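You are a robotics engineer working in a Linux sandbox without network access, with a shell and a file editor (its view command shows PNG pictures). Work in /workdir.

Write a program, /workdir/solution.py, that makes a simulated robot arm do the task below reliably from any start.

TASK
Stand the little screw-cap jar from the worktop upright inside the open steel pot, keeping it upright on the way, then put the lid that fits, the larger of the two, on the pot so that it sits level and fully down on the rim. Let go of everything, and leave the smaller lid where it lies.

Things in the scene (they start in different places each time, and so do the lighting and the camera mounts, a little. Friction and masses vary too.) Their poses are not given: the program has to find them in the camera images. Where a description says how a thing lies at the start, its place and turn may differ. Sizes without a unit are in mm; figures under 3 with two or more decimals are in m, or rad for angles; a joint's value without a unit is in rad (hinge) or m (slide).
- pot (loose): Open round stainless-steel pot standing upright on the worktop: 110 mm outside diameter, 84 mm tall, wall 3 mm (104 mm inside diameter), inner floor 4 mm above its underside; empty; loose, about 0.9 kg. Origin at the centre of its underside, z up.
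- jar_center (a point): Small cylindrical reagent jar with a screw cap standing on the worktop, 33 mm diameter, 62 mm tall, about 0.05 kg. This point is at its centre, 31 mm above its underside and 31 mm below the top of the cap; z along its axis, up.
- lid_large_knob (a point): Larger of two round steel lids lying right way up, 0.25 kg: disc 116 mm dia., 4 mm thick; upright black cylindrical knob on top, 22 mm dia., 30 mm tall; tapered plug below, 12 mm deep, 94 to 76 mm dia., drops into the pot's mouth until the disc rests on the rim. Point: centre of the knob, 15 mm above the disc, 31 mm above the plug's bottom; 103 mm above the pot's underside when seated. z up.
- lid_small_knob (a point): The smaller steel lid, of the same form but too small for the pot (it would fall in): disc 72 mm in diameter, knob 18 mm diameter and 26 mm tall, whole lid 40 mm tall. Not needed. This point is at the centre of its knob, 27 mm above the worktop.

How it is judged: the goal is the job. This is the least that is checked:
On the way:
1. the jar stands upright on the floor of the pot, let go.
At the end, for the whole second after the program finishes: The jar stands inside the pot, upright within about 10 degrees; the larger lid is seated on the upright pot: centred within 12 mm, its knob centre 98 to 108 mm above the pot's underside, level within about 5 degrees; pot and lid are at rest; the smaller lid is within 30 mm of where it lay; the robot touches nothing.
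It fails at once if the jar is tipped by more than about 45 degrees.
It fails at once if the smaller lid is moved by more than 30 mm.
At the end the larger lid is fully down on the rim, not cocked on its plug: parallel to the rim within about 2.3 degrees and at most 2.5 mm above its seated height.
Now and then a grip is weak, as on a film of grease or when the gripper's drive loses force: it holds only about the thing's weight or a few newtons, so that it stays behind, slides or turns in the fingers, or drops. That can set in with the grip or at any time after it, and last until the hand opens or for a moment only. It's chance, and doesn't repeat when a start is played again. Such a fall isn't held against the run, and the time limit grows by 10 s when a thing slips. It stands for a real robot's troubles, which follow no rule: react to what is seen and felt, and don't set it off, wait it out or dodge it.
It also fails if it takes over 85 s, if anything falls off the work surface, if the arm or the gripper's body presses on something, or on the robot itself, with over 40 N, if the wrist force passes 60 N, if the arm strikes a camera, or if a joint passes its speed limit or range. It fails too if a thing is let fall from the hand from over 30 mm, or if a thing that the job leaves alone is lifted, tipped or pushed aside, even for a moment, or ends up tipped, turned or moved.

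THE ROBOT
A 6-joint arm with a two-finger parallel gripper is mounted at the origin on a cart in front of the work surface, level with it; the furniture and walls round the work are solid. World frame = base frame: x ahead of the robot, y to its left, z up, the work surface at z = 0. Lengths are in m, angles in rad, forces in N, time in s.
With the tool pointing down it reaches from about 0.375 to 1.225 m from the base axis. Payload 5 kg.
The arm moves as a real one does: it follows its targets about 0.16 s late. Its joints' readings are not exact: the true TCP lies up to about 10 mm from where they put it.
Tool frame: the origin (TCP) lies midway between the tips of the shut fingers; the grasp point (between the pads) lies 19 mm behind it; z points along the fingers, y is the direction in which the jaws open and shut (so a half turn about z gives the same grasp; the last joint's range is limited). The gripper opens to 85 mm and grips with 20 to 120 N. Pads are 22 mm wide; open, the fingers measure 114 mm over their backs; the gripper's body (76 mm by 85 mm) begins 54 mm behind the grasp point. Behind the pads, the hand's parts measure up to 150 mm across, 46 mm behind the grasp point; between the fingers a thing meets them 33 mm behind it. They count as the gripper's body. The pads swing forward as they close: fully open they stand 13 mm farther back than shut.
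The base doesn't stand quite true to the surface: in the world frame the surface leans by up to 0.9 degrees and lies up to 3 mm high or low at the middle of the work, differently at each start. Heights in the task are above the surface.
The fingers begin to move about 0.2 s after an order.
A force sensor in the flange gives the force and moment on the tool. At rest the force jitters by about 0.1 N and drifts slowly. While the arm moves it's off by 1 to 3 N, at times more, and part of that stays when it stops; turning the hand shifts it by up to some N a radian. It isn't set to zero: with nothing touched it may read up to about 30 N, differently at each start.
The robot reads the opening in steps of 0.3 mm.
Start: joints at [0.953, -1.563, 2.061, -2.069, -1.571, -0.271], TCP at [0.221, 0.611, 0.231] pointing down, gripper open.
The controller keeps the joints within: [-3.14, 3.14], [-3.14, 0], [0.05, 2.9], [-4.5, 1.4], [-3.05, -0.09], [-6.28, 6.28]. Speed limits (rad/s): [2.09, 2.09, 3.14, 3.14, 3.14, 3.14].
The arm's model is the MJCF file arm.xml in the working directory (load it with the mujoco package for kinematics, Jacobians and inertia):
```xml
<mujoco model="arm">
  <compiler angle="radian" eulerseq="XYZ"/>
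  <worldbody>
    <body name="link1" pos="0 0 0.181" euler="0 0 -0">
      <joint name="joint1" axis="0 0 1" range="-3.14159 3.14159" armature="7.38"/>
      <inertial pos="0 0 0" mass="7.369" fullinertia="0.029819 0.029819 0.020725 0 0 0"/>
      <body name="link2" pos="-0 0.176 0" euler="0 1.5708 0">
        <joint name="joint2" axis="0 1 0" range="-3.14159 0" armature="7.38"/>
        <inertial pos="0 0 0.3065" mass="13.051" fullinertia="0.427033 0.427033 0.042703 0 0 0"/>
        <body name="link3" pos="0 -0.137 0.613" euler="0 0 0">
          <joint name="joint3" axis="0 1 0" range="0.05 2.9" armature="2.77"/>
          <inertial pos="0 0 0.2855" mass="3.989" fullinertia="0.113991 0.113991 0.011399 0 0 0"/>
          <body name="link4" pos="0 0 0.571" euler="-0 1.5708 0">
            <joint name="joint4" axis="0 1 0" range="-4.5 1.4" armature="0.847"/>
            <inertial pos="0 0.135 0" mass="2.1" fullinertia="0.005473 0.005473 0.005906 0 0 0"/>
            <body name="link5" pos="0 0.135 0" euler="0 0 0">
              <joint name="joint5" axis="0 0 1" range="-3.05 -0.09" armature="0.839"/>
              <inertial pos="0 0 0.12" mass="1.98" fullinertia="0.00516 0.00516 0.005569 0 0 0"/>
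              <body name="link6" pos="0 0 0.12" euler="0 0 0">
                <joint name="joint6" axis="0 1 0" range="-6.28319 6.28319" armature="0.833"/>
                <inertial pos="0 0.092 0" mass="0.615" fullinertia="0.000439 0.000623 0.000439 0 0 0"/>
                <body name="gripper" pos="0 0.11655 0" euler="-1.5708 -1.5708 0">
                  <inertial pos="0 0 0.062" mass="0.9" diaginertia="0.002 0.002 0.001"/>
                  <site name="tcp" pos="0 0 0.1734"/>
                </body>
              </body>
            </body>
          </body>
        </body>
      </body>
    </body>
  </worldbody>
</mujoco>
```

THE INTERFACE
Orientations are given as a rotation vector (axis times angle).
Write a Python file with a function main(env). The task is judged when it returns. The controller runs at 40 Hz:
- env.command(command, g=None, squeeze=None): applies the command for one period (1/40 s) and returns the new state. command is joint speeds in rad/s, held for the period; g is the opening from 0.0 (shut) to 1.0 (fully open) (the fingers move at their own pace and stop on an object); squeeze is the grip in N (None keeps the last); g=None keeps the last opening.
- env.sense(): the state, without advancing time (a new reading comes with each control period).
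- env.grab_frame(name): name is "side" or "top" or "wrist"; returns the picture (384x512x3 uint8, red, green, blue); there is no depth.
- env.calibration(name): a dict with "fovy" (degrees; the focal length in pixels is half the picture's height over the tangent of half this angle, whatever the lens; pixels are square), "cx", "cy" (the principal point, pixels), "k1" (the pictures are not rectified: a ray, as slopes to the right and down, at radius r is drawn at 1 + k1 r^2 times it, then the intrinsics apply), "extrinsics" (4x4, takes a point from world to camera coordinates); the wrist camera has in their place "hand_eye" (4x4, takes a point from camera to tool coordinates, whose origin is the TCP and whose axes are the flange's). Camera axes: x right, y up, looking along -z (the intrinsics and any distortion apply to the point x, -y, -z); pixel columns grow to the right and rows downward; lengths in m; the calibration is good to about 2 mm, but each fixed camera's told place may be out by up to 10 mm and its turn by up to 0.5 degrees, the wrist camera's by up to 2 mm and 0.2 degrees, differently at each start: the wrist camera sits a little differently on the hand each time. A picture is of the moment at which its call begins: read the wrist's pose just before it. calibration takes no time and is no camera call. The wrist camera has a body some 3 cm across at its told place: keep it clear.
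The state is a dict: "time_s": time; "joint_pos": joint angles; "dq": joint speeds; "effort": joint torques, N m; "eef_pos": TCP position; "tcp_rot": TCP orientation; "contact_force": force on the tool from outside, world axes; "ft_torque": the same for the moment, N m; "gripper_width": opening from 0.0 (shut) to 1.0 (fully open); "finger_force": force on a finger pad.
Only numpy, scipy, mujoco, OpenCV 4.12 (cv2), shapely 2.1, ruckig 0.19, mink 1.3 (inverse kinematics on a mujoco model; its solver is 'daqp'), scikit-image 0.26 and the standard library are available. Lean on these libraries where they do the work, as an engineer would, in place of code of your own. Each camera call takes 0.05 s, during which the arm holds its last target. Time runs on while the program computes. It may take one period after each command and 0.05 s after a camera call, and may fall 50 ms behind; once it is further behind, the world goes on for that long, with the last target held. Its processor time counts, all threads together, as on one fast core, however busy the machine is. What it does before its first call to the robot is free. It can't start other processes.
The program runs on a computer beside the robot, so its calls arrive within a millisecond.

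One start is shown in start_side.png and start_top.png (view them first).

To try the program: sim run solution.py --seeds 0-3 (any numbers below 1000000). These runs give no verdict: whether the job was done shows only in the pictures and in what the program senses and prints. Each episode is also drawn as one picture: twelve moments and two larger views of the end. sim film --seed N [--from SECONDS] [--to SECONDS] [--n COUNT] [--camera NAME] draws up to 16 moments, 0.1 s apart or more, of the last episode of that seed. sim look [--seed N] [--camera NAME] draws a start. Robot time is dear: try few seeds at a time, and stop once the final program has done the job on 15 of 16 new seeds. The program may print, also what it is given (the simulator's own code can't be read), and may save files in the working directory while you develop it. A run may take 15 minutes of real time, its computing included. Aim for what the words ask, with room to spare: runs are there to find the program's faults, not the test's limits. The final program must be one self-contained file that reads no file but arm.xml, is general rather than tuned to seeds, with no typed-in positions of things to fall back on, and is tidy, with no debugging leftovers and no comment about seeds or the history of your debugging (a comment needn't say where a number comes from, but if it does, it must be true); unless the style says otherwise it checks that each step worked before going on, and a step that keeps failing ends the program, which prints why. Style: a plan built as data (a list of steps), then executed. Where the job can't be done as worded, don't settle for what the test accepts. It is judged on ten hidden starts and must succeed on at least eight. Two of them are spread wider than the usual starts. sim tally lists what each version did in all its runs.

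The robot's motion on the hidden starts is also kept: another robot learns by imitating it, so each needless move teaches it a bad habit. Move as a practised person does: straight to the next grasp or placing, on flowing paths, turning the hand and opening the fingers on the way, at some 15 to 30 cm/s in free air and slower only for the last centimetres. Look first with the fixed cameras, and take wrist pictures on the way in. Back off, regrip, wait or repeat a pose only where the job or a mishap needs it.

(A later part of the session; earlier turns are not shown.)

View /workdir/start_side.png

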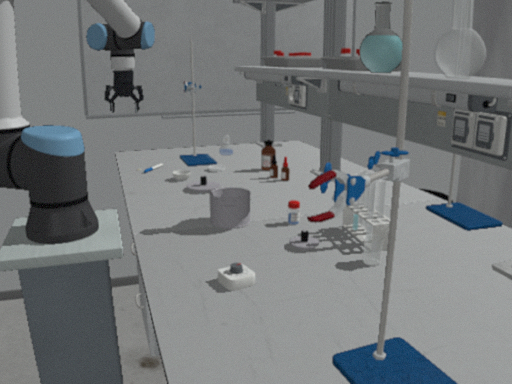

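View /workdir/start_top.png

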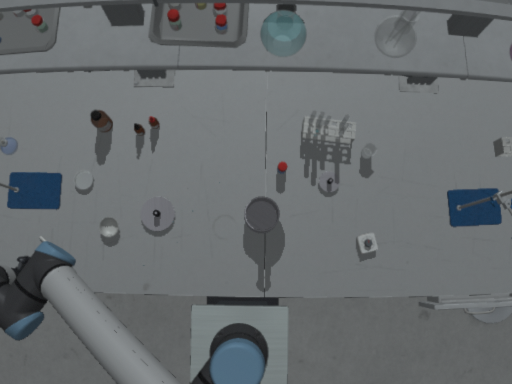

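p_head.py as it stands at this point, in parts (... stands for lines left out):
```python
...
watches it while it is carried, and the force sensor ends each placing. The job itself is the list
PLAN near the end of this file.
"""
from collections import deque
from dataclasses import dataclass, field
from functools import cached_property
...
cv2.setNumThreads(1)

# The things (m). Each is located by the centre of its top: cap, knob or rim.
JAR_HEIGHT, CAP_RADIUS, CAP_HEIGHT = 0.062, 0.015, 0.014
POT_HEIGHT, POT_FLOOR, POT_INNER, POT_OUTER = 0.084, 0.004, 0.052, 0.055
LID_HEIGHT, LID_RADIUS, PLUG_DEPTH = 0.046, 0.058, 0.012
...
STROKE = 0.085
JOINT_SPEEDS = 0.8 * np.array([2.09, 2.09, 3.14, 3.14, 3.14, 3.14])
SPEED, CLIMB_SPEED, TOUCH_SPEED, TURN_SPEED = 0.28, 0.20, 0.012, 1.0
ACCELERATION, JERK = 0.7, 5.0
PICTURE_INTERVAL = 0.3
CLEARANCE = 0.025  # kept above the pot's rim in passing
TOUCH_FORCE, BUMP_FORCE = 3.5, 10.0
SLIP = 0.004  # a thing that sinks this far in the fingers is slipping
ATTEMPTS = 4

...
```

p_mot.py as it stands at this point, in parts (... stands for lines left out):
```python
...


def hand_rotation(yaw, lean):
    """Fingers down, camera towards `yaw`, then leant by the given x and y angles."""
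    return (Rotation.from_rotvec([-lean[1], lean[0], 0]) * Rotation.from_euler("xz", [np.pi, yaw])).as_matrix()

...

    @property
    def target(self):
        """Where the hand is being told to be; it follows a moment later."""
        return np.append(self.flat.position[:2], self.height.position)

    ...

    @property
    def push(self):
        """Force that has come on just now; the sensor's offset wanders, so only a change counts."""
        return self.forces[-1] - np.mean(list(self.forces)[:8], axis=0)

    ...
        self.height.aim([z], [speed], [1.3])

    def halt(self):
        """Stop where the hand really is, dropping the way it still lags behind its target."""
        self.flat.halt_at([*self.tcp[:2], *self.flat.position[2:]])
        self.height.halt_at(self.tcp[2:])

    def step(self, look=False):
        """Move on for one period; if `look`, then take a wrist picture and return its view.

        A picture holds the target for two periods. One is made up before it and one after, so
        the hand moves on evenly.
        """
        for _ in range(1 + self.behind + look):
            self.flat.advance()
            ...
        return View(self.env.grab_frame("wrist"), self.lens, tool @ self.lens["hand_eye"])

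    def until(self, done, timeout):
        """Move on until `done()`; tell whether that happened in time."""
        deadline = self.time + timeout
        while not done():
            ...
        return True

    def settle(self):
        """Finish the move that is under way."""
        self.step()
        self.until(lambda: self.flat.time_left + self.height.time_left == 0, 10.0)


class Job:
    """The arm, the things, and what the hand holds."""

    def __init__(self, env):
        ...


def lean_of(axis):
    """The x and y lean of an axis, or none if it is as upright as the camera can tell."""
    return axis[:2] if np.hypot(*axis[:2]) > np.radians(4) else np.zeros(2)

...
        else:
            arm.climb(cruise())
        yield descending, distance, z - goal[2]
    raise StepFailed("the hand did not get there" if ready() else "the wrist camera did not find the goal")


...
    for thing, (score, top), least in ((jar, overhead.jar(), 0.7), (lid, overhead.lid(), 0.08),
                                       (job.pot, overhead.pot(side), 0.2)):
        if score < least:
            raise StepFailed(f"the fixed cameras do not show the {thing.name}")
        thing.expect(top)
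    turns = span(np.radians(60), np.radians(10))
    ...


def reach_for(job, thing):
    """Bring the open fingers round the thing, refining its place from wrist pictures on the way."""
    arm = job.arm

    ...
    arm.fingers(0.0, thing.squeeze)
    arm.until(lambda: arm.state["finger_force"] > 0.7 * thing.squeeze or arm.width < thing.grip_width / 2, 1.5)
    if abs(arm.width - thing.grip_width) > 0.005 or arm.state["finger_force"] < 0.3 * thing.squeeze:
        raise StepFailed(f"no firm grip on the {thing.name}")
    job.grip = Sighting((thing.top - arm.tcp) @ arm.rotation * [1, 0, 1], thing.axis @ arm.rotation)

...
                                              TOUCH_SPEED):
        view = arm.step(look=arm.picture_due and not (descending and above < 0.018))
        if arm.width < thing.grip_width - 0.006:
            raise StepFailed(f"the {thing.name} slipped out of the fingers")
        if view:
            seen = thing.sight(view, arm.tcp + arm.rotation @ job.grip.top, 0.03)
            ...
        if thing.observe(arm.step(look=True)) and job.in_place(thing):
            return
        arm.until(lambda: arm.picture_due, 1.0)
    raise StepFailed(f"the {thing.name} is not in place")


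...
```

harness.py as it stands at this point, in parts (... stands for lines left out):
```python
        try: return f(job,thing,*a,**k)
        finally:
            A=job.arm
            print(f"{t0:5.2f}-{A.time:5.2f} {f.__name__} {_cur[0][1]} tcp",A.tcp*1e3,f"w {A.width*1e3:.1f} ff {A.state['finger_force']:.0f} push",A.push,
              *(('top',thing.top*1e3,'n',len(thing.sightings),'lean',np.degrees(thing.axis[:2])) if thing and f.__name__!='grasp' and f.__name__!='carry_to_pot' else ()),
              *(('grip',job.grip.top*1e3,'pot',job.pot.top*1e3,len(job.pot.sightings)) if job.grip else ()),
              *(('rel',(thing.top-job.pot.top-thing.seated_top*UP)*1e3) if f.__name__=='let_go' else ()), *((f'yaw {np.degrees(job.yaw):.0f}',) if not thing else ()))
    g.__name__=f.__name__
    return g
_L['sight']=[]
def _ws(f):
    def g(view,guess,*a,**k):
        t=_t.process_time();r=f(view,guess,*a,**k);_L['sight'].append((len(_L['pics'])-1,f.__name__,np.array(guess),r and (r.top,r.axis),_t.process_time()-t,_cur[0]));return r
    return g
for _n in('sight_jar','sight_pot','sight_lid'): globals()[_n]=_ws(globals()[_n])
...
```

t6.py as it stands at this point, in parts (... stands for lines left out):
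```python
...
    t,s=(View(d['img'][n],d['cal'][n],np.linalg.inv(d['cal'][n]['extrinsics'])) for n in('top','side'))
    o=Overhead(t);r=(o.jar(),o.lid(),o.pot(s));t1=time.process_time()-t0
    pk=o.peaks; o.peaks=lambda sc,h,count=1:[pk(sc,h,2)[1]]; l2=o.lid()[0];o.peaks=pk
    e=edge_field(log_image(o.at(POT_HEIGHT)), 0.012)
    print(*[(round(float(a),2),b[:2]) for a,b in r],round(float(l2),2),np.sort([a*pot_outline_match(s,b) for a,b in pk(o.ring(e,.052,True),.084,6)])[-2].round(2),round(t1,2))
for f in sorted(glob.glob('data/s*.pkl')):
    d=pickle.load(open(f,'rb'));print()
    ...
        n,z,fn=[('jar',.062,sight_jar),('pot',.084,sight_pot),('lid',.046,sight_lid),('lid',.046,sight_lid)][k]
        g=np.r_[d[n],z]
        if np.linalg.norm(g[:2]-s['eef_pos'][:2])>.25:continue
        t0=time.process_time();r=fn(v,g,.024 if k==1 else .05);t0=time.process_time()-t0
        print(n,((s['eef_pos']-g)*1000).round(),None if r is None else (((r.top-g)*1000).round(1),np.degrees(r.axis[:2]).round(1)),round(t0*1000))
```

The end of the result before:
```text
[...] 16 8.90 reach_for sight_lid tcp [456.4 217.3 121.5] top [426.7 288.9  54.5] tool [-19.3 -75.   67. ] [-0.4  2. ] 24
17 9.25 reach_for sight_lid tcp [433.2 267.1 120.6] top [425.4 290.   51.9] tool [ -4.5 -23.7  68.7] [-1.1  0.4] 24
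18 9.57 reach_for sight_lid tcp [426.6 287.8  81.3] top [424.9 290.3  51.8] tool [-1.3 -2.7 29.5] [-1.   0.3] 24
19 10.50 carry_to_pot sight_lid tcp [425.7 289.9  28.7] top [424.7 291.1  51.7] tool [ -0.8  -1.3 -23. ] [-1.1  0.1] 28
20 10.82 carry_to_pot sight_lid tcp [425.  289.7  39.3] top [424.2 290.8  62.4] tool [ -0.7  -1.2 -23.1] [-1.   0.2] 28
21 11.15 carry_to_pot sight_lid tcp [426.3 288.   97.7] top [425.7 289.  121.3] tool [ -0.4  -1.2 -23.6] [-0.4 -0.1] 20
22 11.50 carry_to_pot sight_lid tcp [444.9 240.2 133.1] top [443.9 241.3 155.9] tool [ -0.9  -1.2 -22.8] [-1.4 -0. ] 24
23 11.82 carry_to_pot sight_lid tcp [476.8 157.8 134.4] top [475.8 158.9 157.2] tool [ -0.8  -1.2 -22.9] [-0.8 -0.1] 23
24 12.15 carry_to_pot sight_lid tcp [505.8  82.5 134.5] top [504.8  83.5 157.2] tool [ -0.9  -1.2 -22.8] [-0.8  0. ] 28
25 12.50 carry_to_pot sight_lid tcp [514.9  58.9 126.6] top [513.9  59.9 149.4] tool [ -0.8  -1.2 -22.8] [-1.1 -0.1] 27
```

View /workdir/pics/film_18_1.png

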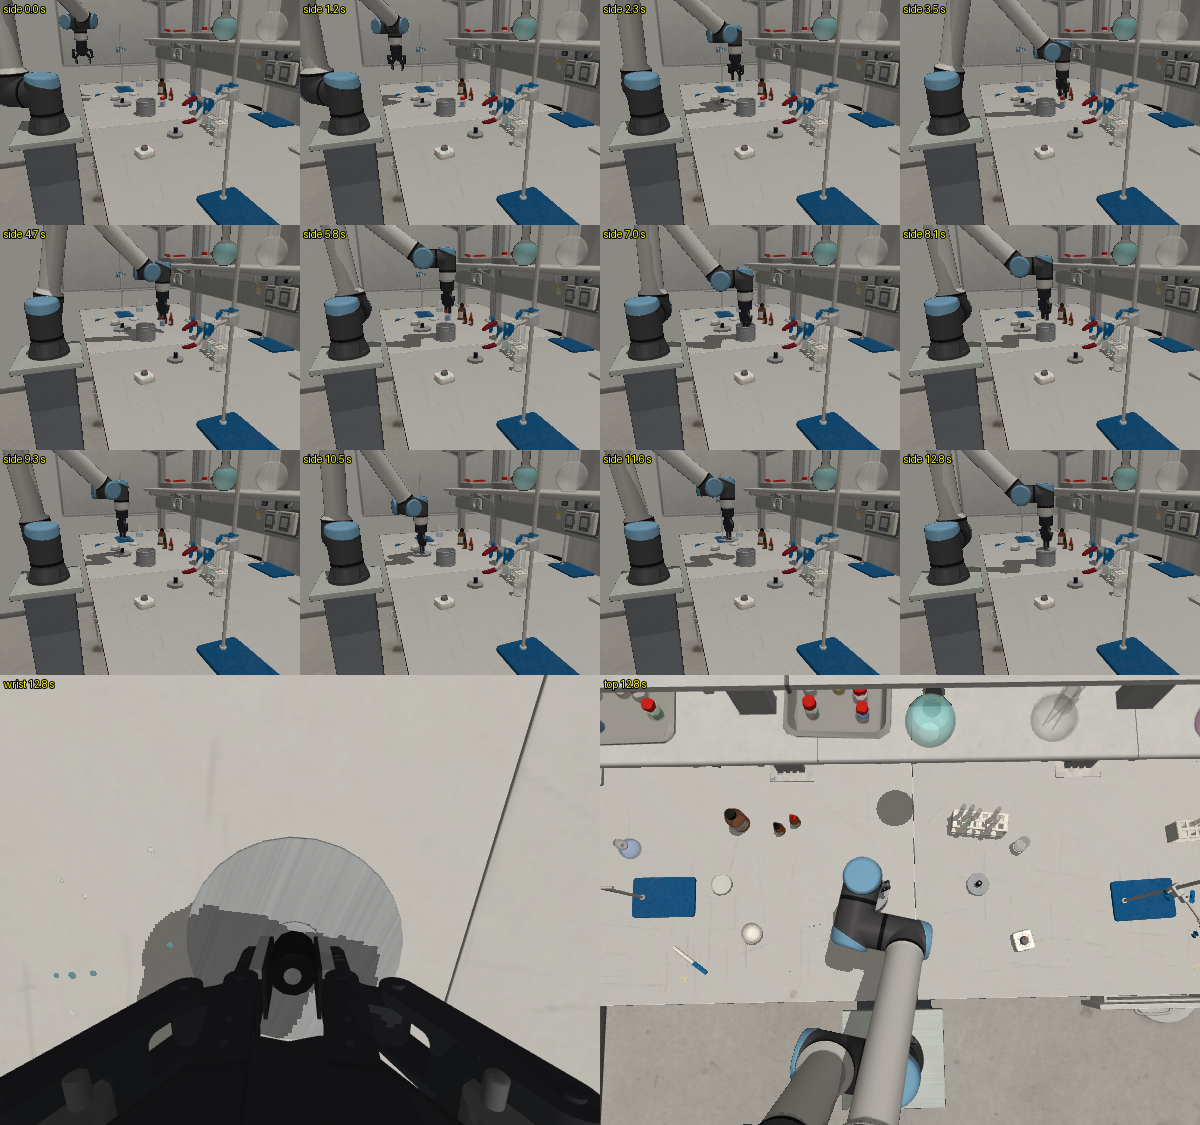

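```bash
cd /workdir; python3 - <<'E'
s=open('p_vis.py').read()
a=s.index('    def ring(self');b=s.index('    def peaks')
s=s[:a]+'''    def ring(self, edges, radius):
        """Evidence for a circular edge round each place."""
        x, y, r = self._kernel_grid(radius)
        weight = np.exp(-0.5 * ((r - radius) / 0.002) ** 2)
        weight /= weight.sum() * r ** 2
        return (cv2.filter2D(edges[..., 2], -1, weight * (x * x - y * y))
                + cv2.filter2D(edges[..., 3], -1, weight * 2 * x * y))

'''+s[b:]
s=s.replace('np.ones((11, 11))','np.ones((21, 21))')
s=s.replace('''        rings = self.peaks(self.ring(edges, POT_INNER, rising=True), POT_HEIGHT, 6)
        return max(((score * pot_outline_match(side, top), top) for score, top in rings), key=lambda c: c[0])
''','''        rings = self.peaks(self.ring(edges, (POT_INNER + POT_OUTER) / 2), POT_HEIGHT, 5)
        return max(((score * pot_outline_match(side, top), top) for score, top in rings), key=lambda c: c[0])
''')
s=s.replace('''        half = 0.0005
        outer, inner = (sample(self.log, self.project(centre + out[:, None] * (radii + d)), cv2.INTER_CUBIC)
                        for d in (half, -half))
        jump = outer - inner
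''','''        outer, inner = (sample(self.smooth, self.project(centre + out[:, None] * (radii + d)), cv2.INTER_CUBIC)
                        for d in (0.0005, -0.0005))
        jump = (outer - inner) / (outer.mean((1, 2), keepdims=True) + 20)
''').replace('< np.log(48)).any','< 28).any')
s=s.replace('''    @cached_property
    def log(self):
        return log_image(self.image)
''','''    @cached_property
    def smooth(self):
        return smoothed(self.image)

    @cached_property
    def log(self):
        return log_colours(self.smooth)
''')
s=s.replace('''def log_image(image):
    """Smoothed log colours, in which an edge is about as strong in shadow as in light."""
    return cv2.log(cv2.GaussianBlur(image.astype(np.float32), (0, 0), 0.8) + 20)
''','''def smoothed(image):
    return cv2.GaussianBlur(image.astype(np.float32), (0, 0), 0.8)


def log_colours(image):
    """Colours on a scale where an edge is about as strong in shadow as in light."""
    return cv2.log(image + 20)
''')
s=s.replace('log_image(self.at(LID_HEIGHT - KNOB_HEIGHT))','log_colours(smoothed(self.at(LID_HEIGHT - KNOB_HEIGHT)))').replace('log_image(self.at(POT_HEIGHT))','log_colours(smoothed(self.at(POT_HEIGHT)))')
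a=s.index('# ---------------------------------------------------------------- wrist camera')
s=s[:a]+'''# ---------------------------------------------------------------- wrist camera

@dataclass
class Pose:
    """The centre of a thing's top, and its axis."""
    top: np.ndarray
    axis: np.ndarray = field(default_factory=UP.copy)


@dataclass(frozen=True)
class Search:
    """How far from a guess to look: sideways, in height, and in the slope of the axis."""
    reach: float
    height: float
    slope: float


NEAR, FAR = Search(0.045, 0.018, 0.06), Search(0.20, 0.06, 0.36)


def sight_jar(view, guess, search):
    """Fit the outline of an upright cap to the red patches near the guess."""
    _, labels, boxes, middles = cv2.connectedComponentsWithStats((redness(view.image) > 0.35).astype(np.uint8))
    out, found = spokes(UP, 24), []
    for label, ((x, y, w, h, area), middle) in enumerate(zip(boxes[1:], middles[1:]), 1):
        whole = min(x, y) > 4 and x + w < labels.shape[1] - 4 and y + h < labels.shape[0] - 4
        start = view.hit(view.rays(middle), guess.top)
        if area < 200 or not whole or np.linalg.norm(start - guess.top) > search.reach + CAP_RADIUS:
            continue
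        crop = np.s_[y - 4:y + h + 4, x - 4:x + w + 4]
        chroma = view.image[crop].astype(np.float32) @ np.float32([1, -0.5, -0.5])
        chroma *= cv2.dilate((labels[crop] == label).astype(np.uint8), np.ones((5, 5)))
        contours = find_contours(chroma - np.maximum(cv2.dilate(chroma, np.ones((5, 5))) / 2, 15), 0)
        if not contours:
            continue
        rays = view.rays(np.vstack(contours)[:, ::-1] + [x - 4, y - 4])

        def misfit(top):
            """In each direction, the mm by which the patch sticks out beyond both of the cap's edges."""
            ends = [((view.hit(rays, end) - end) @ out.T).max(0) for end in (top, top - CAP_HEIGHT * UP)]
            return (np.minimum(*ends) - CAP_RADIUS) * 1000

        fit = least_squares(misfit, start, x_scale=0.001, method="lm", max_nfev=40)
        if fit.fun.std() < 0.6 and abs(fit.x[2] - guess.top[2]) < search.height + 0.007:
            found.append(Pose(fit.x))
    return min(found, key=lambda pose: np.linalg.norm(pose.top - guess.top), default=None)


def sight_pot(view, guess, search):
    """Search round the guess for the rim, a band lighter than the inside, and fit its inner edge."""
    out, top = spokes(UP, 28), guess.top
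    directions = np.array([[1, 0, 0], [0, 1, 0], (top - view.eye) / (top - view.eye)[2]])
    for wide, step in ((search.reach / 3, 0.002), (0.003, 0.001)):
        tops = (top + grid(span(wide, step), span(wide, step), span(0.008, 2 * step)) @ directions)[:, None]
        score = (view.edge_match(tops + POT_INNER * out, out, rising=True)
                 + 0.5 * view.edge_match(tops + POT_OUTER * out, out))
        top = tops[score.argmax(), 0]
    for band in (0.002, 0.0012):
        rays, cover = view.circle_edge(top, UP, POT_INNER, band, rising=True)
        if cover < 0.45:
            return None
        fit = least_squares(lambda p: (np.linalg.norm(view.hit(rays, p) - p, axis=-1) - POT_INNER) * 1000,
                            top, x_scale=0.001, loss="soft_l1", f_scale=0.2, max_nfev=8)
        top = fit.x
    return Pose(top) if cover * np.mean(np.abs(fit.fun) < 0.5) > 0.45 else None


def find_studs(view, near, reach):
    """Rays to the steel studs in the middle of black knob tops, nearest first."""
    grey = cv2.transform(view.log, np.full((1, 3), 1 / 3))
    size = int(view.focal * 1.5 * KNOB_RADIUS / np.linalg.norm(near - view.eye)) | 1
    lighter = cv2.morphologyEx(grey, cv2.MORPH_TOPHAT, np.ones((size, size))) > 0.3
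    _, _, boxes, middles = cv2.connectedComponentsWithStats(lighter.astype(np.uint8))
    out, found = spokes(UP, 16), []
    for (_, _, w, h, area), middle in zip(boxes[1:], middles[1:]):
        if area < 0.08 * size ** 2 or area < 0.6 * w * h:
            continue
        ray = view.rays(middle)
        top = view.hit(ray, near)
        radius = np.sqrt(area / np.pi) / view.focal * np.linalg.norm(top - view.eye)
        stud, knob = sample(grey, view.project(top + np.array([0.4, 1.5])[:, None, None] * radius * out))
        if knob.max() < stud.mean() - 0.2 and np.linalg.norm(top - near) < reach:
            found.append((np.linalg.norm(top - near), ray))
    return [ray for _, ray in sorted(found, key=lambda f: f[0])]


def fit_lid(view, stud, guess, search):
    """Find the height and lean at which the larger disc, hung from this stud, matches the picture."""

    def parts(p):
        """Knob top, disc centre and axis, from (height of the knob top, x slope, y slope)."""
        top, axis = view.eye + stud * (p[..., :1] - view.eye[2]) / stud[2], leaning(p[..., 1:])
        return top, top - KNOB_HEIGHT * axis, axis

    def misfit(p):
        _, disc, axis = parts(p)
        return (np.linalg.norm(view.hit(rays, disc, axis) - disc, axis=-1) - LID_RADIUS) * 1000

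    slopes = span(search.slope, 0.03)
    trials = grid(span(search.height, 0.003), slopes, slopes) + [guess.top[2], *guess.axis[:2] / guess.axis[2]]
    _, discs, axes = parts(trials)
    out = spokes(axes, 36)
    best = trials[view.edge_match(discs[:, None] + LID_RADIUS * out, out).argmax()]
    for band in (0.0025, 0.0012):
        rays, cover = view.circle_edge(*parts(best)[1:], LID_RADIUS, band)
        if cover < 0.35:
            return None
        fit = least_squares(misfit, best, x_scale=[0.001, 0.02, 0.02], loss="soft_l1", f_scale=0.2, max_nfev=8)
        best = fit.x
    top, _, axis = parts(best)
    return Pose(top, axis) if cover * np.mean(np.abs(fit.fun) < 0.5) > 0.35 else None


def sight_lid(view, guess, search):
    fits = (fit_lid(view, stud, guess, search) for stud in find_studs(view, guess.top, search.reach)[:2])
    return next(filter(None, fits), None)


'''
open('p_vis.py','w').write(s)

s=open('p_head.py').read()
s=s.replace('ACCELERATION, JERK = 0.7, 5.0','ACCELERATION, JERK = 0.7, 5.0')
s=s.replace('''SLIP = 0.004''','''OVERTRAVEL = 0.004  # a placing feels this far below the expected height
RELEASE_OPENING = 0.044  # frees either thing, and fits inside the pot
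SLIP = 0.004''')
open('p_head.py','w').write(s)
E
cat > p_mot.py <<'E'
# ---------------------------------------------------------------- motion

class Glide:
    """Moves x, y, yaw and lean together, jerk-limited, to a goal that may change on the way."""

    def __init__(self, position):
        self.generator = ruckig.Ruckig(5, PERIOD)
        self.input, self.output = ruckig.InputParameter(5), ruckig.OutputParameter(5)
        self.input.synchronization = ruckig.Synchronization.Phase
        self.halt_at(position)

    @property
    def position(self):
        return np.array(self.input.current_position)

    def halt_at(self, position):
        self.input.current_position = list(position)
        self.input.current_velocity = self.input.current_acceleration = [0.0] * 5
        self.time_left = 0.0
        self.aim(position, (1.0, 1.0))

    def aim(self, goal, heading):
        """The limits are shared out along `heading`, so that they hold for the path as a whole."""
        share = np.maximum(np.abs(heading) / max(np.hypot(*heading), 1e-6), 0.3)
        scale = np.append(share, [TURN_SPEED / SPEED] * 3)
        self.input.target_position = list(goal)
        self.input.max_velocity = list(SPEED * scale)
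        self.input.max_acceleration = list(ACCELERATION * scale)
        self.input.max_jerk = list(JERK * scale)

    def advance(self):
        self.generator.update(self.input, self.output)
        self.output.pass_to_input(self.input)
        self.time_left = max(self.output.trajectory.duration - self.output.time, 0.0)


class Hoist:
    """Moves the height to a goal that may change on the way; can ease into a creep before it."""

    def __init__(self, position):
        self.halt_at(position)

    def halt_at(self, position):
        self.position, self.velocity = position, 0.0
        self.aim(position)

    def aim(self, goal, speed=CLIMB_SPEED, creep=0.0):
        self.goal, self.speed, self.creep = goal, speed, creep

    def advance(self):
        way = self.goal - self.position
        speed = min(self.speed, np.sqrt(2 * ACCELERATION * abs(way)), 12 * abs(way))
        if self.creep:
            speed = min(speed, TOUCH_SPEED + 5 * max(abs(way) - self.creep, 0))
        most = 1.5 * ACCELERATION * PERIOD
        self.velocity += np.clip(np.sign(way) * speed - self.velocity, -most, most)
        self.position += self.velocity * PERIOD


def hand_rotation(yaw, lean=(0.0, 0.0)):
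    """Fingers down, camera towards `yaw`, then leant by the given x and y angles."""
    return (Rotation.from_rotvec([-lean[1], lean[0], 0]) * Rotation.from_euler("xz", [np.pi, yaw])).as_matrix()


class Arm:
    """Streams the hand's pose. Height is planned apart from the rest, so that the two overlap in arcs."""

    def __init__(self, env):
        self.env = env
        self.lens = env.calibration("wrist")
        self.state = env.sense()
        self.model = mink.Configuration(mujoco.MjModel.from_xml_path("arm.xml"), self.state["joint_pos"])
        self.task = mink.FrameTask("tcp", "site", position_cost=1.0, orientation_cost=0.3)
        self.limits = [mink.ConfigurationLimit(self.model.model)]
        self.sent = self.model.q
        self.glide = Glide([*self.tcp[:2], np.arctan2(self.rotation[1, 0], self.rotation[0, 0]), 0.0, 0.0])
        self.hoist = Hoist(self.tcp[2])
        self.forces = deque([self.state["contact_force"]] * 16, maxlen=16)
        self.opening, self.squeeze = None, None
        self.picture_time, self.behind = -np.inf, 0

    @property
    def time(self):
        return self.state["time_s"]

    @property
    def tcp(self):
        return self.state["eef_pos"]

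    @property
    def rotation(self):
        return Rotation.from_rotvec(self.state["tcp_rot"]).as_matrix()

    @property
    def width(self):
        return self.state["gripper_width"] * STROKE

    @property
    def target(self):
        """Where the hand is being told to be; it follows a moment later."""
        return np.append(self.glide.position[:2], self.hoist.position)

    @property
    def yaw(self):
        return self.glide.position[2]

    @property
    def push(self):
        """Force that has come on just now; the sensor's offset wanders, so only a change counts."""
        return self.forces[-1] - np.mean(list(self.forces)[:8], axis=0)

    @property
    def picture_due(self):
        return self.time - self.picture_time >= PICTURE_INTERVAL

    def to_tool(self, pose):
        return Pose((pose.top - self.tcp) @ self.rotation, pose.axis @ self.rotation)

    def to_world(self, pose):
        return Pose(self.tcp + self.rotation @ pose.top, self.rotation @ pose.axis)

    def fingers(self, width, squeeze=None):
        self.opening, self.squeeze = width / STROKE, squeeze

    def halt(self):
        """Stop where the hand really is, dropping the way it still lags behind its target."""
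        self.glide.halt_at([*self.tcp[:2], *self.glide.position[2:]])
        self.hoist.halt_at(self.tcp[2])

    def brake(self):
        """Come to a smooth stop a little further along the way."""
        velocity = np.array(self.glide.input.current_velocity)
        self.glide.aim(self.glide.position + velocity * (np.hypot(*velocity[:2]) / ACCELERATION / 2 + 0.1), (1, 1))
        self.hoist.aim(self.hoist.position)

    def step(self, look=False):
        """Move on for one period; if `look`, then take a wrist picture and return its view.

        A picture holds the target for two periods. One is made up before it and one after, so
        that the hand moves on evenly.
        """
        for _ in range(1 + self.behind + look):
            self.glide.advance()
            self.hoist.advance()
        self.behind = int(look)
        rotation = mink.SO3.from_matrix(hand_rotation(self.yaw, self.glide.position[3:]))
        self.task.set_target(mink.SE3.from_rotation_and_translation(rotation, self.target))
        for _ in range(2):
            change = mink.solve_ik(self.model, [self.task], 1.0, "daqp", 1e-8, limits=self.limits)
            self.model.integrate_inplace(change, 1.0)
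        speeds = (self.model.q - self.sent) / PERIOD
        speeds /= max(1.0, np.max(np.abs(speeds) / JOINT_SPEEDS))
        self.sent = self.sent + speeds * PERIOD
        self.state = self.env.command(speeds, g=self.opening, squeeze=self.squeeze)
        self.forces.append(self.state["contact_force"])
        if not look:
            return None
        self.picture_time = self.time
        tool = np.eye(4)
        tool[:3, :3], tool[:3, 3] = self.rotation, self.tcp
        return View(self.env.grab_frame("wrist"), self.lens, tool @ self.lens["hand_eye"])

    def until(self, done, timeout):
        """Move on until `done()`; tell whether that happened in time."""
        deadline = self.time + timeout
        while not done():
            if self.time > deadline:
                return False
            self.step()
        return True

    def next_view(self):
        self.until(lambda: self.picture_due, PICTURE_INTERVAL)
        return self.step(look=True)

    def settle(self):
        """Finish the move that is under way."""
        self.step()
        self.until(lambda: self.glide.time_left == 0 and abs(self.hoist.goal - self.tcp[2]) < 0.002, 8.0)

    def arc(self, aim, cruise, leave, funnel, ready=lambda: True, creep=0.0):
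        """Steer up, across and down onto a goal; yields (descending, way across, way down) each period.

        `aim()` gives the goal's position, yaw and lean as now believed. The hand starts across when
        above `leave` and passes at height `cruise()`. Once `ready()`, it starts down so as to be over
        the goal when `funnel` above it, and covers the last `creep` of the way at touching speed.
        """
        heading = (aim()[0] - self.target)[:2]
        crossing = descending = False
        deadline = self.time + 4.0 + 1.5 * np.hypot(*heading) / SPEED
        while self.time < deadline:
            goal, yaw, lean = aim()
            z, across = self.target[2], np.hypot(*(goal - self.target)[:2])
            if crossing:
                fall_time = max(z - goal[2] - funnel, 0) / CLIMB_SPEED + 0.1
                descending |= ready() and across < 0.06 and self.glide.time_left <= fall_time
            crossing |= z >= min(leave, cruise() - 0.005) or across < 0.004
            if crossing:
                self.glide.aim([*goal[:2], yaw, *lean], heading)
            if descending:
                self.hoist.aim(goal[2], creep=creep)
            elif z > cruise():
                self.hoist.aim(cruise(), np.clip((z - cruise()) * SPEED / max(across, 0.03), 0.02, CLIMB_SPEED))
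            else:
                self.hoist.aim(cruise())
            yield descending, across, z - goal[2]
        raise StepFailed("the hand did not get there" if ready() else "the wrist camera does not show the goal")


# ---------------------------------------------------------------- what is known of the scene

@dataclass
class Thing:
    """A thing's fixed properties, and where it is believed to be."""
    name: str
    height: float
    radius: float
    sight: Callable
    grip_width: float = 0.0
    grip_depth: float = 0.0  # fingertips below its top
    opening: float = 0.0  # of the fingers on the way in
    squeeze: float = 0.0
    seated_top: float = 0.0  # its top above the pot's rim once it is in place
    play: float = 0.0  # how far off the pot's axis it may then be
    rough: np.ndarray = None  # its top according to the fixed cameras
    pose: Pose = None
    sightings: list = field(default_factory=list)

    @property
    def top(self):
        return self.pose.top

    def expect(self, pose):
        """Start afresh from a guess."""
        self.pose, self.sightings = pose, []

    def observe(self, view, search=NEAR):
        """Look for it, and fuse the sightings that agree; each is surer across its ray, and from near by."""
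        seen = self.sight(view, self.pose, search)
        if seen is None:
            return False
        ray = seen.top - view.eye
        weight = (np.eye(3) - 0.92 * np.outer(unit(ray), unit(ray))) / np.linalg.norm(ray) ** 6
        self.sightings.append((seen.top, seen.axis, weight))
        tops, axes, weights = map(np.array, zip(*self.sightings))
        trust = np.trace(weights, axis1=1, axis2=2)
        agree = np.linalg.norm((tops[:, None] - tops) * [1, 1, 0.6], axis=-1) < 0.004
        keep = agree[(agree @ trust).argmax()]
        top = np.linalg.solve(weights[keep].sum(0), np.einsum("nij,nj->i", weights[keep], tops[keep]))
        self.pose = Pose(top, unit(trust[keep] @ axes[keep]))
        return True


class Job:
    """The arm, the things, and what the hand holds."""

    def __init__(self, env):
        self.env, self.arm = env, Arm(env)
        self.lookout = self.arm.target  # from here the arm hides nothing from the top camera
        self.pot = Thing("pot", POT_HEIGHT, POT_OUTER, sight_pot)
        self.jar = Thing("jar", JAR_HEIGHT, JAR_RADIUS, sight_jar, grip_width=2 * JAR_RADIUS, grip_depth=0.021,
                         opening=0.060, squeeze=30, seated_top=POT_FLOOR + JAR_HEIGHT - POT_HEIGHT, play=0.038)
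        self.lid = Thing("lid", LID_HEIGHT, LID_RADIUS, sight_lid, grip_width=2 * KNOB_RADIUS, grip_depth=0.023,
                         opening=RELEASE_OPENING, squeeze=40, seated_top=LID_HEIGHT - PLUG_DEPTH, play=0.006)
        self.yaw = self.arm.yaw
        self.offset = np.zeros(3)  # from where the fixed cameras see a thing to where the wrist camera does
        self.grip = None  # pose of the held thing in the tool frame

    @property
    def passing_height(self):
        return self.pot.top[2] + CLEARANCE

    def holds(self, thing):
        return self.grip is not None and self.arm.width > thing.grip_width - 0.006

    def in_place(self, thing):
        off = thing.top - self.pot.top
        return bool(thing.sightings and np.hypot(*off[:2]) < thing.play
                    and abs(off[2] - thing.seated_top) < 0.005 and not lean_of(thing.pose.axis).any())


def lean_of(axis):
    """The x and y lean of an axis, or none if it is as upright as the camera can tell."""
    return axis[:2] if np.hypot(*axis[:2]) > np.radians(4) else np.zeros(2)


def fixed_view(env, name):
    lens = env.calibration(name)
    return View(env.grab_frame(name), lens, np.linalg.inv(lens["extrinsics"]))


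def locate(job, things):
    """Find the given things with the fixed cameras; returns the overhead maps."""
    overhead, side = Overhead(fixed_view(job.env, "top")), fixed_view(job.env, "side")
    finders = {"jar": (overhead.jar, 0.7), "lid": (overhead.lid, 0.08), "pot": (lambda: overhead.pot(side), 0.3)}
    for thing in things:
        find, least = finders[thing.name]
        score, thing.rough = find()
        if score < least:
            raise StepFailed(f"the fixed cameras do not show the {thing.name}")
        thing.expect(Pose(thing.rough + job.offset))
    return overhead


# ---------------------------------------------------------------- steps

def survey(job, _):
    """Find the things, and choose the hand's turn so that the fingers have room beside the jar."""
    overhead = locate(job, (job.jar, job.lid, job.pot))
    turns = span(np.radians(60), np.radians(10))
    yaws = np.arctan2(job.jar.top[1], job.jar.top[0]) / 2 + turns
    beside = np.arange(0.032, 0.066, 0.004)
    fingers = grid(span(0.012, 0.004), np.append(beside, -beside), [0.02])
    clutter = overhead.clutter(np.array([job.jar.top + fingers @ hand_rotation(yaw).T for yaw in yaws]))
    job.yaw = yaws[np.argmin(clutter + 0.15 * np.abs(turns))]


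def reach_for(job, thing):
    """Bring the open fingers round the thing, refining its place from wrist pictures on the way."""
    arm = job.arm

    def aim():
        lean = lean_of(thing.pose.axis)
        return thing.top - thing.grip_depth * leaning(lean), job.yaw, lean

    def cruise():
        return max(job.passing_height + 0.01, thing.top[2] + 0.03)

    for descending, across, down in arm.arc(aim, cruise, leave=job.pot.top[2] + 0.005,
                                            funnel=thing.grip_depth + 0.012, ready=lambda: bool(thing.sightings)):
        if descending and across < 0.001 and abs(down) < 0.002:
            return
        if across < 0.3:
            arm.fingers(thing.opening)
        view = arm.step(look=arm.picture_due and across < 0.2 and down > thing.grip_depth)
        if view:
            thing.observe(view)
        if descending and np.linalg.norm(arm.push) > BUMP_FORCE:
            arm.halt()
            raise StepFailed(f"the hand met something on the way to the {thing.name}")


def share_correction(job, thing):
    """The fixed cameras are off by much the same for every thing: correct the others as this one was."""
    offset = thing.top - thing.rough
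    if np.linalg.norm(offset) < NEAR.reach and not job.offset.any():
        job.offset = offset
        for other in (job.lid, job.pot):
            other.expect(Pose(other.rough + offset))


def grasp(job, thing):
    """Close the fingers, and check that they stop on the thing and press on it."""
    arm = job.arm
    arm.fingers(0.0, thing.squeeze)
    firm = arm.until(lambda: arm.state["finger_force"] > 0.8 * thing.squeeze, 1.0)
    if not firm or abs(arm.width - thing.grip_width) > 0.005:
        raise StepFailed(f"no firm grip on the {thing.name}")
    job.grip = arm.to_tool(thing.pose)


def convey(job, thing, seat, leave, funnel, watch=lambda view, across: None, ready=lambda: True):
    """Move the held thing until its top is at `seat()` and it is borne there; tell whether that was felt.

    Wrist pictures keep track of how it sits in the fingers, and are handed on to `watch`.
    """
    arm = job.arm

    def aim():
        lean = -lean_of(hand_rotation(job.yaw) @ job.grip.axis)
        return seat() - OVERTRAVEL * UP - hand_rotation(job.yaw, lean) @ job.grip.top, job.yaw, lean

    def cruise():
        return job.passing_height + thing.height + job.grip.top[2]

    for descending, across, down in arm.arc(aim, cruise, leave, funnel + OVERTRAVEL, ready, OVERTRAVEL + 0.005):
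        view = arm.step(look=arm.picture_due and not (descending and down < 0.018))
        if not job.holds(thing):
            raise StepFailed(f"the {thing.name} slipped out of the fingers")
        if view:
            seen = thing.sight(view, arm.to_world(job.grip), NEAR)
            job.grip = arm.to_tool(seen) if seen else job.grip
        watch(view, across)
        if not descending:
            continue
        left = arm.tcp[2] - aim()[0][2]
        felt = left < OVERTRAVEL + 0.005 and arm.push[2] > TOUCH_FORCE
        if felt or left < 0.001:
            arm.halt()
            return felt
        if np.linalg.norm(arm.push) > BUMP_FORCE:
            arm.halt()
            raise StepFailed(f"the {thing.name} met something on the way down")


def carry_to_pot(job, thing):
    """Lift the thing and set it in or on the pot. If it slips, grip harder, and give up if hardly under way."""
    arm, pot = job.arm, job.pot
    first_grip = job.grip

    def watch(view, across):
        if view and thing is job.jar and across < 0.15:
            pot.observe(view, NEAR if pot.sightings or across > 0.002 else FAR)
        if job.grip.top[2] - first_grip.top[2] > SLIP or arm.state["finger_force"] < 0.4 * thing.squeeze:
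            arm.fingers(0.0, 2 * thing.squeeze)
            if np.hypot(*(arm.target - thing.top)[:2]) < min(across, 0.04):
                raise StepFailed(f"the {thing.name} is slipping")

    gap = np.hypot(*(pot.top - thing.top)[:2]) - pot.radius - thing.radius
    felt = convey(job, thing, lambda: pot.top + thing.seated_top * UP,
                  leave=arm.target[2] + max(0.045, POT_HEIGHT + 0.01 - gap),
                  funnel=thing.height - thing.seated_top + 0.008, watch=watch, ready=lambda: bool(pot.sightings))
    if felt and thing is job.jar:  # the floor just felt tells the rim's height better than the pictures did
        pot.pose.top[2] = arm.to_world(job.grip).top[2] - thing.seated_top


def release(job, thing):
    """Open the fingers, and expect the thing where they held it."""
    arm = job.arm
    if job.grip:
        thing.expect(arm.to_world(job.grip))
    job.grip = None
    arm.fingers(RELEASE_OPENING)
    if not arm.until(lambda: arm.width > thing.grip_width + 0.004, 1.5):
        raise StepFailed("the fingers do not open")


def check_in_place(job, thing):
    """Start up, and see on the way that the thing has stayed in place."""
    arm = job.arm
    arm.hoist.aim(max(job.passing_height + 0.01, thing.top[2] + 0.05))
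    arm.until(lambda: arm.tcp[2] > thing.top[2] - 0.012, 2.0)
    if not any(thing.observe(arm.next_view()) and job.in_place(thing) for _ in range(3)):
        raise StepFailed(f"the {thing.name} is not in place")


def finish(job, _):
    job.arm.settle()


# ---------------------------------------------------------------- mishaps

def hover(job, point):
    """Take the empty hand to a point, passing clear of the pot and anything on it."""
    height = max(point[2], job.passing_height + LID_HEIGHT)
    for descending, across, down in job.arm.arc(lambda: (point, job.yaw, (0, 0)), lambda: height, height, 0.0):
        if descending and across < 0.002 and abs(down) < 0.002:
            break
        job.arm.step()
    job.arm.settle()


def seen_at_rest(job, thing, search):
    """Look for the thing from where the hand is, until two pictures running show it in the same place."""
    last = None
    for _ in range(5):
        thing.expect(thing.pose)
        if thing.observe(job.arm.next_view(), search if last is None else NEAR):
            if last is not None and np.linalg.norm(thing.top - last) < 0.003:
                return True
            last = thing.top
        elif last is None:
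            break
    return False


def recover(job, thing):
    """Get the hand empty and the thing found again, with the least moving about that will do."""
    arm, pot = job.arm, job.pot
    arm.brake()
    if job.holds(thing):
        origin = thing.top
        try:
            convey(job, thing, lambda: origin, leave=np.inf, funnel=0.05)
        except StepFailed:
            arm.brake()
            if job.holds(thing) and arm.to_world(job.grip).top[2] > origin[2] + 0.02:
                raise StepFailed(f"the {thing.name} can be neither placed nor put back") from None
    release(job, thing)
    worktop = pot.top[2] - POT_HEIGHT
    on_worktop = np.append(thing.top[:2], worktop + thing.height)
    anywhere = np.append(thing.top[:2], worktop + thing.height + max(thing.seated_top, 0))
    thing.expect(Pose(on_worktop))
    found = seen_at_rest(job, thing, NEAR)
    if not found:
        hover(job, anywhere + 0.13 * UP)
        thing.expect(Pose(anywhere))
        found = seen_at_rest(job, thing, FAR)
    if not found:
        hover(job, job.lookout)
        locate(job, [thing])
    if not pot.sightings and np.hypot(*(thing.top - pot.top)[:2]) < POT_OUTER:
        pot.observe(arm.next_view(), FAR)


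# ---------------------------------------------------------------- the plan

@dataclass(frozen=True)
class Step:
    action: Callable
    thing: str = ""


PLAN = [
    Step(survey),
    Step(reach_for, "jar"),
    Step(share_correction, "jar"),
    Step(grasp, "jar"),
    Step(carry_to_pot, "jar"),
    Step(release, "jar"),
    Step(check_in_place, "jar"),
    Step(reach_for, "lid"),
    Step(grasp, "lid"),
    Step(carry_to_pot, "lid"),
    Step(release, "lid"),
    Step(check_in_place, "lid"),
    Step(finish),
]


def execute(job, plan):
    """Run the steps. After a failure, find the thing again and redo its steps, unless it is in place."""
    index, failures = 0, Counter()
    while index < len(plan):
        step = plan[index]
        thing = getattr(job, step.thing, None)
        try:
            step.action(job, thing)
            index += 1
        except StepFailed as failure:
            print(f"{step.action.__name__}: {failure}")
            failures[step] += 1
            if failures[step] >= ATTEMPTS:
                raise StepFailed(f"{step.action.__name__} failed {ATTEMPTS} times: {failure}") from None
            if thing:
                recover(job, thing)
                own = [i for i, other in enumerate(plan) if other.thing == step.thing]
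                index = own[-1] if job.in_place(thing) else own[0]


def main(env):
    job = Job(env)
    try:
        execute(job, PLAN)
        print("Done: the jar stands in the pot and the lid is on.")
    except StepFailed as failure:
        job.arm.brake()
        job.arm.settle()
        print(f"Stopped: {failure}")
E
sed -i 's/import deque/import Counter, deque/; s/^JAR_HEIGHT, CAP_RADIUS, CAP_HEIGHT = 0.062, /JAR_HEIGHT, JAR_RADIUS, CAP_RADIUS, CAP_HEIGHT = 0.062, 0.0165, /' p_head.py
python3 - <<'E'
s=open('harness.py').read()
s=s.replace("np.array(guess),","guess.top.copy(),").replace("r and (r.top,r.axis)","r and (r.top.copy(),r.axis)").replace("thing.axis","thing.pose.axis").replace("=='let_go'","=='check_in_place'")
s=s.replace("            print(f\"{t0","            if f.__name__ not in('share_correction','release','finish'): print(f\"{t0")
open('harness.py','w').write(s)
s=open('t6.py').read()
s=s.replace("log_image(o.at(POT_HEIGHT))","log_colours(smoothed(o.at(POT_HEIGHT)))").replace("np.sort([a*pot_outline_match(s,b) for a,b in pk(o.ring(e,.052,True),.084,6)])[-2].round(2)","[(round(float(a),2),round(float(pot_outline_match(s,b)),2),round(np.linalg.norm(b-r[2][1])*1e3)) for a,b in pk(o.ring(e,.0535),.084,4)]").replace("fn(v,g,.024 if k==1 else .05)","fn(v,Pose(g),NEAR)")
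open('t6.py','w').write(s)
E
sh build.sh; OMP_NUM_THREADS=1 OPENBLAS_NUM_THREADS=1 python3 t6.py | sed 's/array//g' | grep -v '^jar'
```

```text
(0.91, ([0.642, 0.186])) (0.41, ([0.411, 0.303])) (0.66, ([0.501, 0.078])) 0.04 [(0.91, 0.26, 284), (0.9, 0.74, 0), (0.68, 0.32, 234), (0.41, 0.25, 481)] 0.75
(0.93, ([ 0.504, -0.36 ])) (0.16, ([0.561, 0.045])) (0.59, ([ 0.456, -0.045])) 0.05 [(0.85, 0.69, 0), (0.39, 0.47, 586), (0.39, 0.36, 464), (0.33, 0.19, 130)] 0.27
(0.93, ([ 0.57, -0.06])) (0.34, ([ 0.606, -0.21 ])) (0.58, ([0.474, 0.063])) 0.05 [(0.88, 0.66, 0), (0.85, 0.64, 49), (0.69, 0.19, 291), (0.38, 0.21, 533)] 0.23
(0.93, ([0.609, 0.345])) (0.27, ([ 0.51 , -0.111])) (0.67, ([0.561, 0.075])) 0.05 [(0.89, 0.75, 0), (0.48, 0.42, 390), (0.44, 0.28, 193), (0.44, 0.48, 438)] 0.25
(0.92, ([0.573, 0.15 ])) (0.27, ([ 0.57 , -0.282])) (0.65, ([ 0.552, -0.063])) 0.06 [(0.86, 0.75, 0), (0.55, 0.3, 210), (0.42, 0.47, 560), (0.42, 0.31, 603)] 0.2
(0.9, ([ 0.684, -0.03 ])) (0.4, ([0.531, 0.258])) (0.68, ([ 0.435, -0.063])) 0.06 [(0.87, 0.78, 0), (0.71, 0.53, 374), (0.67, 0.28, 325), (0.41, 0.2, 344)] 0.25
(0.84, ([0.564, 0.09 ])) (0.2, ([ 0.561, -0.402])) (0.68, ([ 0.447, -0.012])) 0.06 [(0.9, 0.76, 0), (0.77, 0.25, 325), (0.47, 0.2, 395), (0.46, 0.24, 573)] 0.2
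(0.93, ([ 0.591, -0.381])) (0.32, ([ 0.684, -0.006])) (0.67, ([0.471, 0.042])) 0.06 [(0.87, 0.77, 0), (0.64, 0.26, 207), (0.42, 0.3, 358), (0.4, 0.48, 521)] 0.23
(0.93, ([ 0.615, -0.117])) (0.29, ([ 0.597, -0.222])) (0.69, ([0.474, 0.042])) 0.06 [(0.88, 0.79, 0), (0.51, 0.23, 282), (0.45, 0.46, 504), (0.4, 0.31, 350)] 0.21
(0.94, ([ 0.609, -0.156])) (0.23, ([0.66 , 0.213])) (0.65, ([ 0.51 , -0.027])) 0.06 [(0.92, 0.7, 0), (0.78, 0.28, 236), (0.45, 0.21, 273), (0.45, 0.49, 561)] 0.17
(0.88, ([0.615, 0.168])) (0.26, ([ 0.48 , -0.267])) (0.62, ([0.429, 0.009])) 0.04 [(0.86, 0.72, 0), (0.54, 0.23, 276), (0.42, 0.32, 506), (0.39, 0.46, 566)] 0.14
(0.91, ([0.477, 0.276])) (0.17, ([0.585, 0.027])) (0.58, ([0.414, 0.045])) 0.04 [(0.87, 0.67, 0), (0.74, 0.25, 81), (0.47, 0.23, 447), (0.43, 0.26, 151)] 0.16

pot [ 35. 193.  45.] None 320
pot [ 21. 117.  53.] None 21
pot [ 9. 48. 61.] (([-1.4, -6.3,  7. ]), ([0., 0.])) 28
pot [ 2.  9. 65.] (([-1.7, -6.7,  6.6]), ([0., 0.])) 30
pot [ 0.  0. 66.] (([-1.6, -6.6,  6.6]), ([0., 0.])) 26
pot [-0. -0. 66.] (([-1.7, -6.6,  6.7]), ([0., 0.])) 23
lid [ 50. 187. 104.] None 5
lid [ 42. 154.  99.] None 4
lid [23. 85. 88.] (([ 0.2, -2.5, 10.2]), ([ 0.6, -2. ])) 19
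lid [ 6. 22. 78.] (([-1.2, -2.1,  9.1]), ([-1.4, -0.7])) 18
lid [ 0.  1. 74.] (([-3. , -2.9,  3.7]), ([-0.2,  0.3])) 18
lid [ 0. -0. 74.] (([-2.8, -2.8,  4. ]), ([-0.1,  0.7])) 17
lid [ 0. -0. 74.] (([-2.9, -2.9,  4.2]), ([-0.2,  0.5])) 21
lid [ 0. -0. 72.] (([-3. , -2.8,  4.1]), ([-0.2,  0.7])) 20
lid [ 0. -0. 54.] (([-3. , -2.7,  4.1]), ([-0.3,  0.5])) 18
lid [-0.  0. 30.] (([-2.8, -2.4,  5.3]), ([-0.5,  0.2])) 20
lid [-0.  0. 24.] (([-1.6, -2.1,  8.2]), ([-1.3, -0.1])) 24
lid [-0.  0. 24.] (([-2.8, -2.5,  5.4]), ([-0.4,  0.2])) 21

pot [139. 106.  37.] None 52
pot [109.  83.  43.] None 26
pot [51. 38. 56.] None 30
pot [ 8.  6. 64.] (([ 13.1, -16.9,   4.2]), ([0., 0.])) 35
pot [ 0.  0. 66.] (([ 13.3, -17. ,   3.9]), ([0., 0.])) 31
pot [ 0. -0. 66.] (([ 13.3, -17.1,   4.4]), ([0., 0.])) 37
lid [  92. -226.  104.] None 6
lid [  83. -204.  101.] None 7
lid [  61. -147.   94.] (([ 18.3, -16. ,   7.1]), ([-0.6,  1.3])) 27
lid [ 32. -76.  84.] (([ 17.6, -14.6,   6.5]), ([-0.7,  1.1])) 22
lid [  9. -22.  77.] (([ 17.5, -14.2,   6.1]), ([-0.7, -0. ])) 26
lid [ 1. -2. 74.] (([ 17.5, -13.9,   6.5]), ([-0.8, -0.6])) 27
lid [ 0. -0. 74.] (([ 17.4, -13.8,   6.4]), ([-0.8, -0.5])) 21
lid [ 0.  0. 74.] (([ 17.5, -13.9,   6.5]), ([-0.8, -0.7])) 18
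lid [ 0.  0. 72.] (([ 17.4, -14. ,   6.5]), ([-0.9, -0.7])) 18
lid [ 0.  0. 54.] (([ 17.3, -13.9,   6.4]), ([-0.7, -0.5])) 20
lid [ 0. -0. 30.] (([ 17.1, -13.8,   6.3]), ([-0.7, -0.5])) 21
lid [ 0. -0. 24.] (([ 17. , -13.8,   6.2]), ([-0.8, -0.4])) 20
lid [ 0.  0. 24.] (([ 16.9, -13.8,   6.2]), ([-0.9, -0.5])) 23

pot [  28. -182.   49.] (([-1.4,  4.1, -3.9]), ([0., 0.])) 30
pot [  17. -106.   56.] (([0.4, 0.9, 1.6]), ([0., 0.])) 26
pot [  7. -43.  62.] (([ 2.1, -1.1,  6. ]), ([0., 0.])) 28
pot [ 1. -9. 65.] (([1.9, 1.1, 1.1]), ([0., 0.])) 27
pot [ 0. -0. 66.] (([ 1.5,  1.6, -0.7]), ([0., 0.])) 30
pot [ 0.  0. 66.] (([1.5, 1.4, 0.2]), ([0., 0.])) 30
pot [ 0.  0. 66.] (([ 1.4,  1.4, -0.8]), ([0., 0.])) 31
lid [-105.  -90.  103.] None 5
lid [-69. -60.  94.] None 8
lid [-17. -15.  79.] (([-0.6,  3.2,  5.2]), ([-2.3, -0.4])) 19
lid [-1. -0. 74.] (([-0.8,  3.5,  4.9]), ([-2.3, -0.3])) 25
lid [-0. -0. 74.] (([-0.7,  3.6,  4.9]), ([-2. , -0.2])) 27
lid [ 0.  0. 72.] (([-0.8,  3.5,  4.7]), ([-2.4, -0.1])) 24
lid [ 0. -0. 54.] (([-0.8,  3.8,  4.9]), ([-2.1,  0.1])) 23
lid [-0.  0. 30.] (([-1.1,  3.9,  4.4]), ([-2.3, -0.1])) 27
lid [-0.  0. 24.] (([-1. ,  3.8,  4.8]), ([-2.2, -0.2])) 30
lid [ 0.  0. 24.] (([-1. ,  3.9,  4.7]), ([-2.2, -0.1])) 31

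pot [  94. -120.   37.] (([-7.5, -6.4,  1.3]), ([0., 0.])) 34
pot [ 67. -86.  45.] None 35
pot [ 23. -29.  59.] (([-6.4, -7.4,  1.7]), ([0., 0.])) 37
pot [ 1. -2. 66.] (([-5.7, -8.2,  1.9]), ([0., 0.])) 33
pot [ 0. -0. 66.] (([-5.4, -8.4,  2.1]), ([0., 0.])) 40
pot [-0.  0. 66.] (([-5.5, -8.4,  2.1]), ([0., 0.])) 33
lid [-103.  216.   98.] None 8
lid [-72. 151.  91.] None 8
lid [-39.  82.  83.] (([-4.9, -8.5,  6.5]), ([-0.8, -1. ])) 24
lid [-14.  29.  77.] (([-4.9, -8.3,  5.5]), ([-1.5,  0.4])) 25
lid [-2.  4. 74.] None 7
lid [-0.  0. 74.] None 7
lid [-0.  0. 74.] (([-3.8, -7.7,  1.6]), ([1.7, 0.7])) 22
lid [ 0. -0. 72.] (([-4.6, -8.5,  2.9]), ([ 0.1, -0.5])) 24
lid [ 0. -0. 54.] (([-5.7, -7.8,  3. ]), ([-1.2,  0.1])) 25
lid [-0.  0. 30.] (([-5.7, -7.9,  3.1]), ([-1.1, -0.3])) 20
lid [-0.  0. 24.] (([-6.1, -7.7,  3.1]), ([-1.3,  0. ])) 19
lid [-0.  0. 24.] (([-6.1, -7.8,  3.2]), ([-1.5, -0.2])) 18
```

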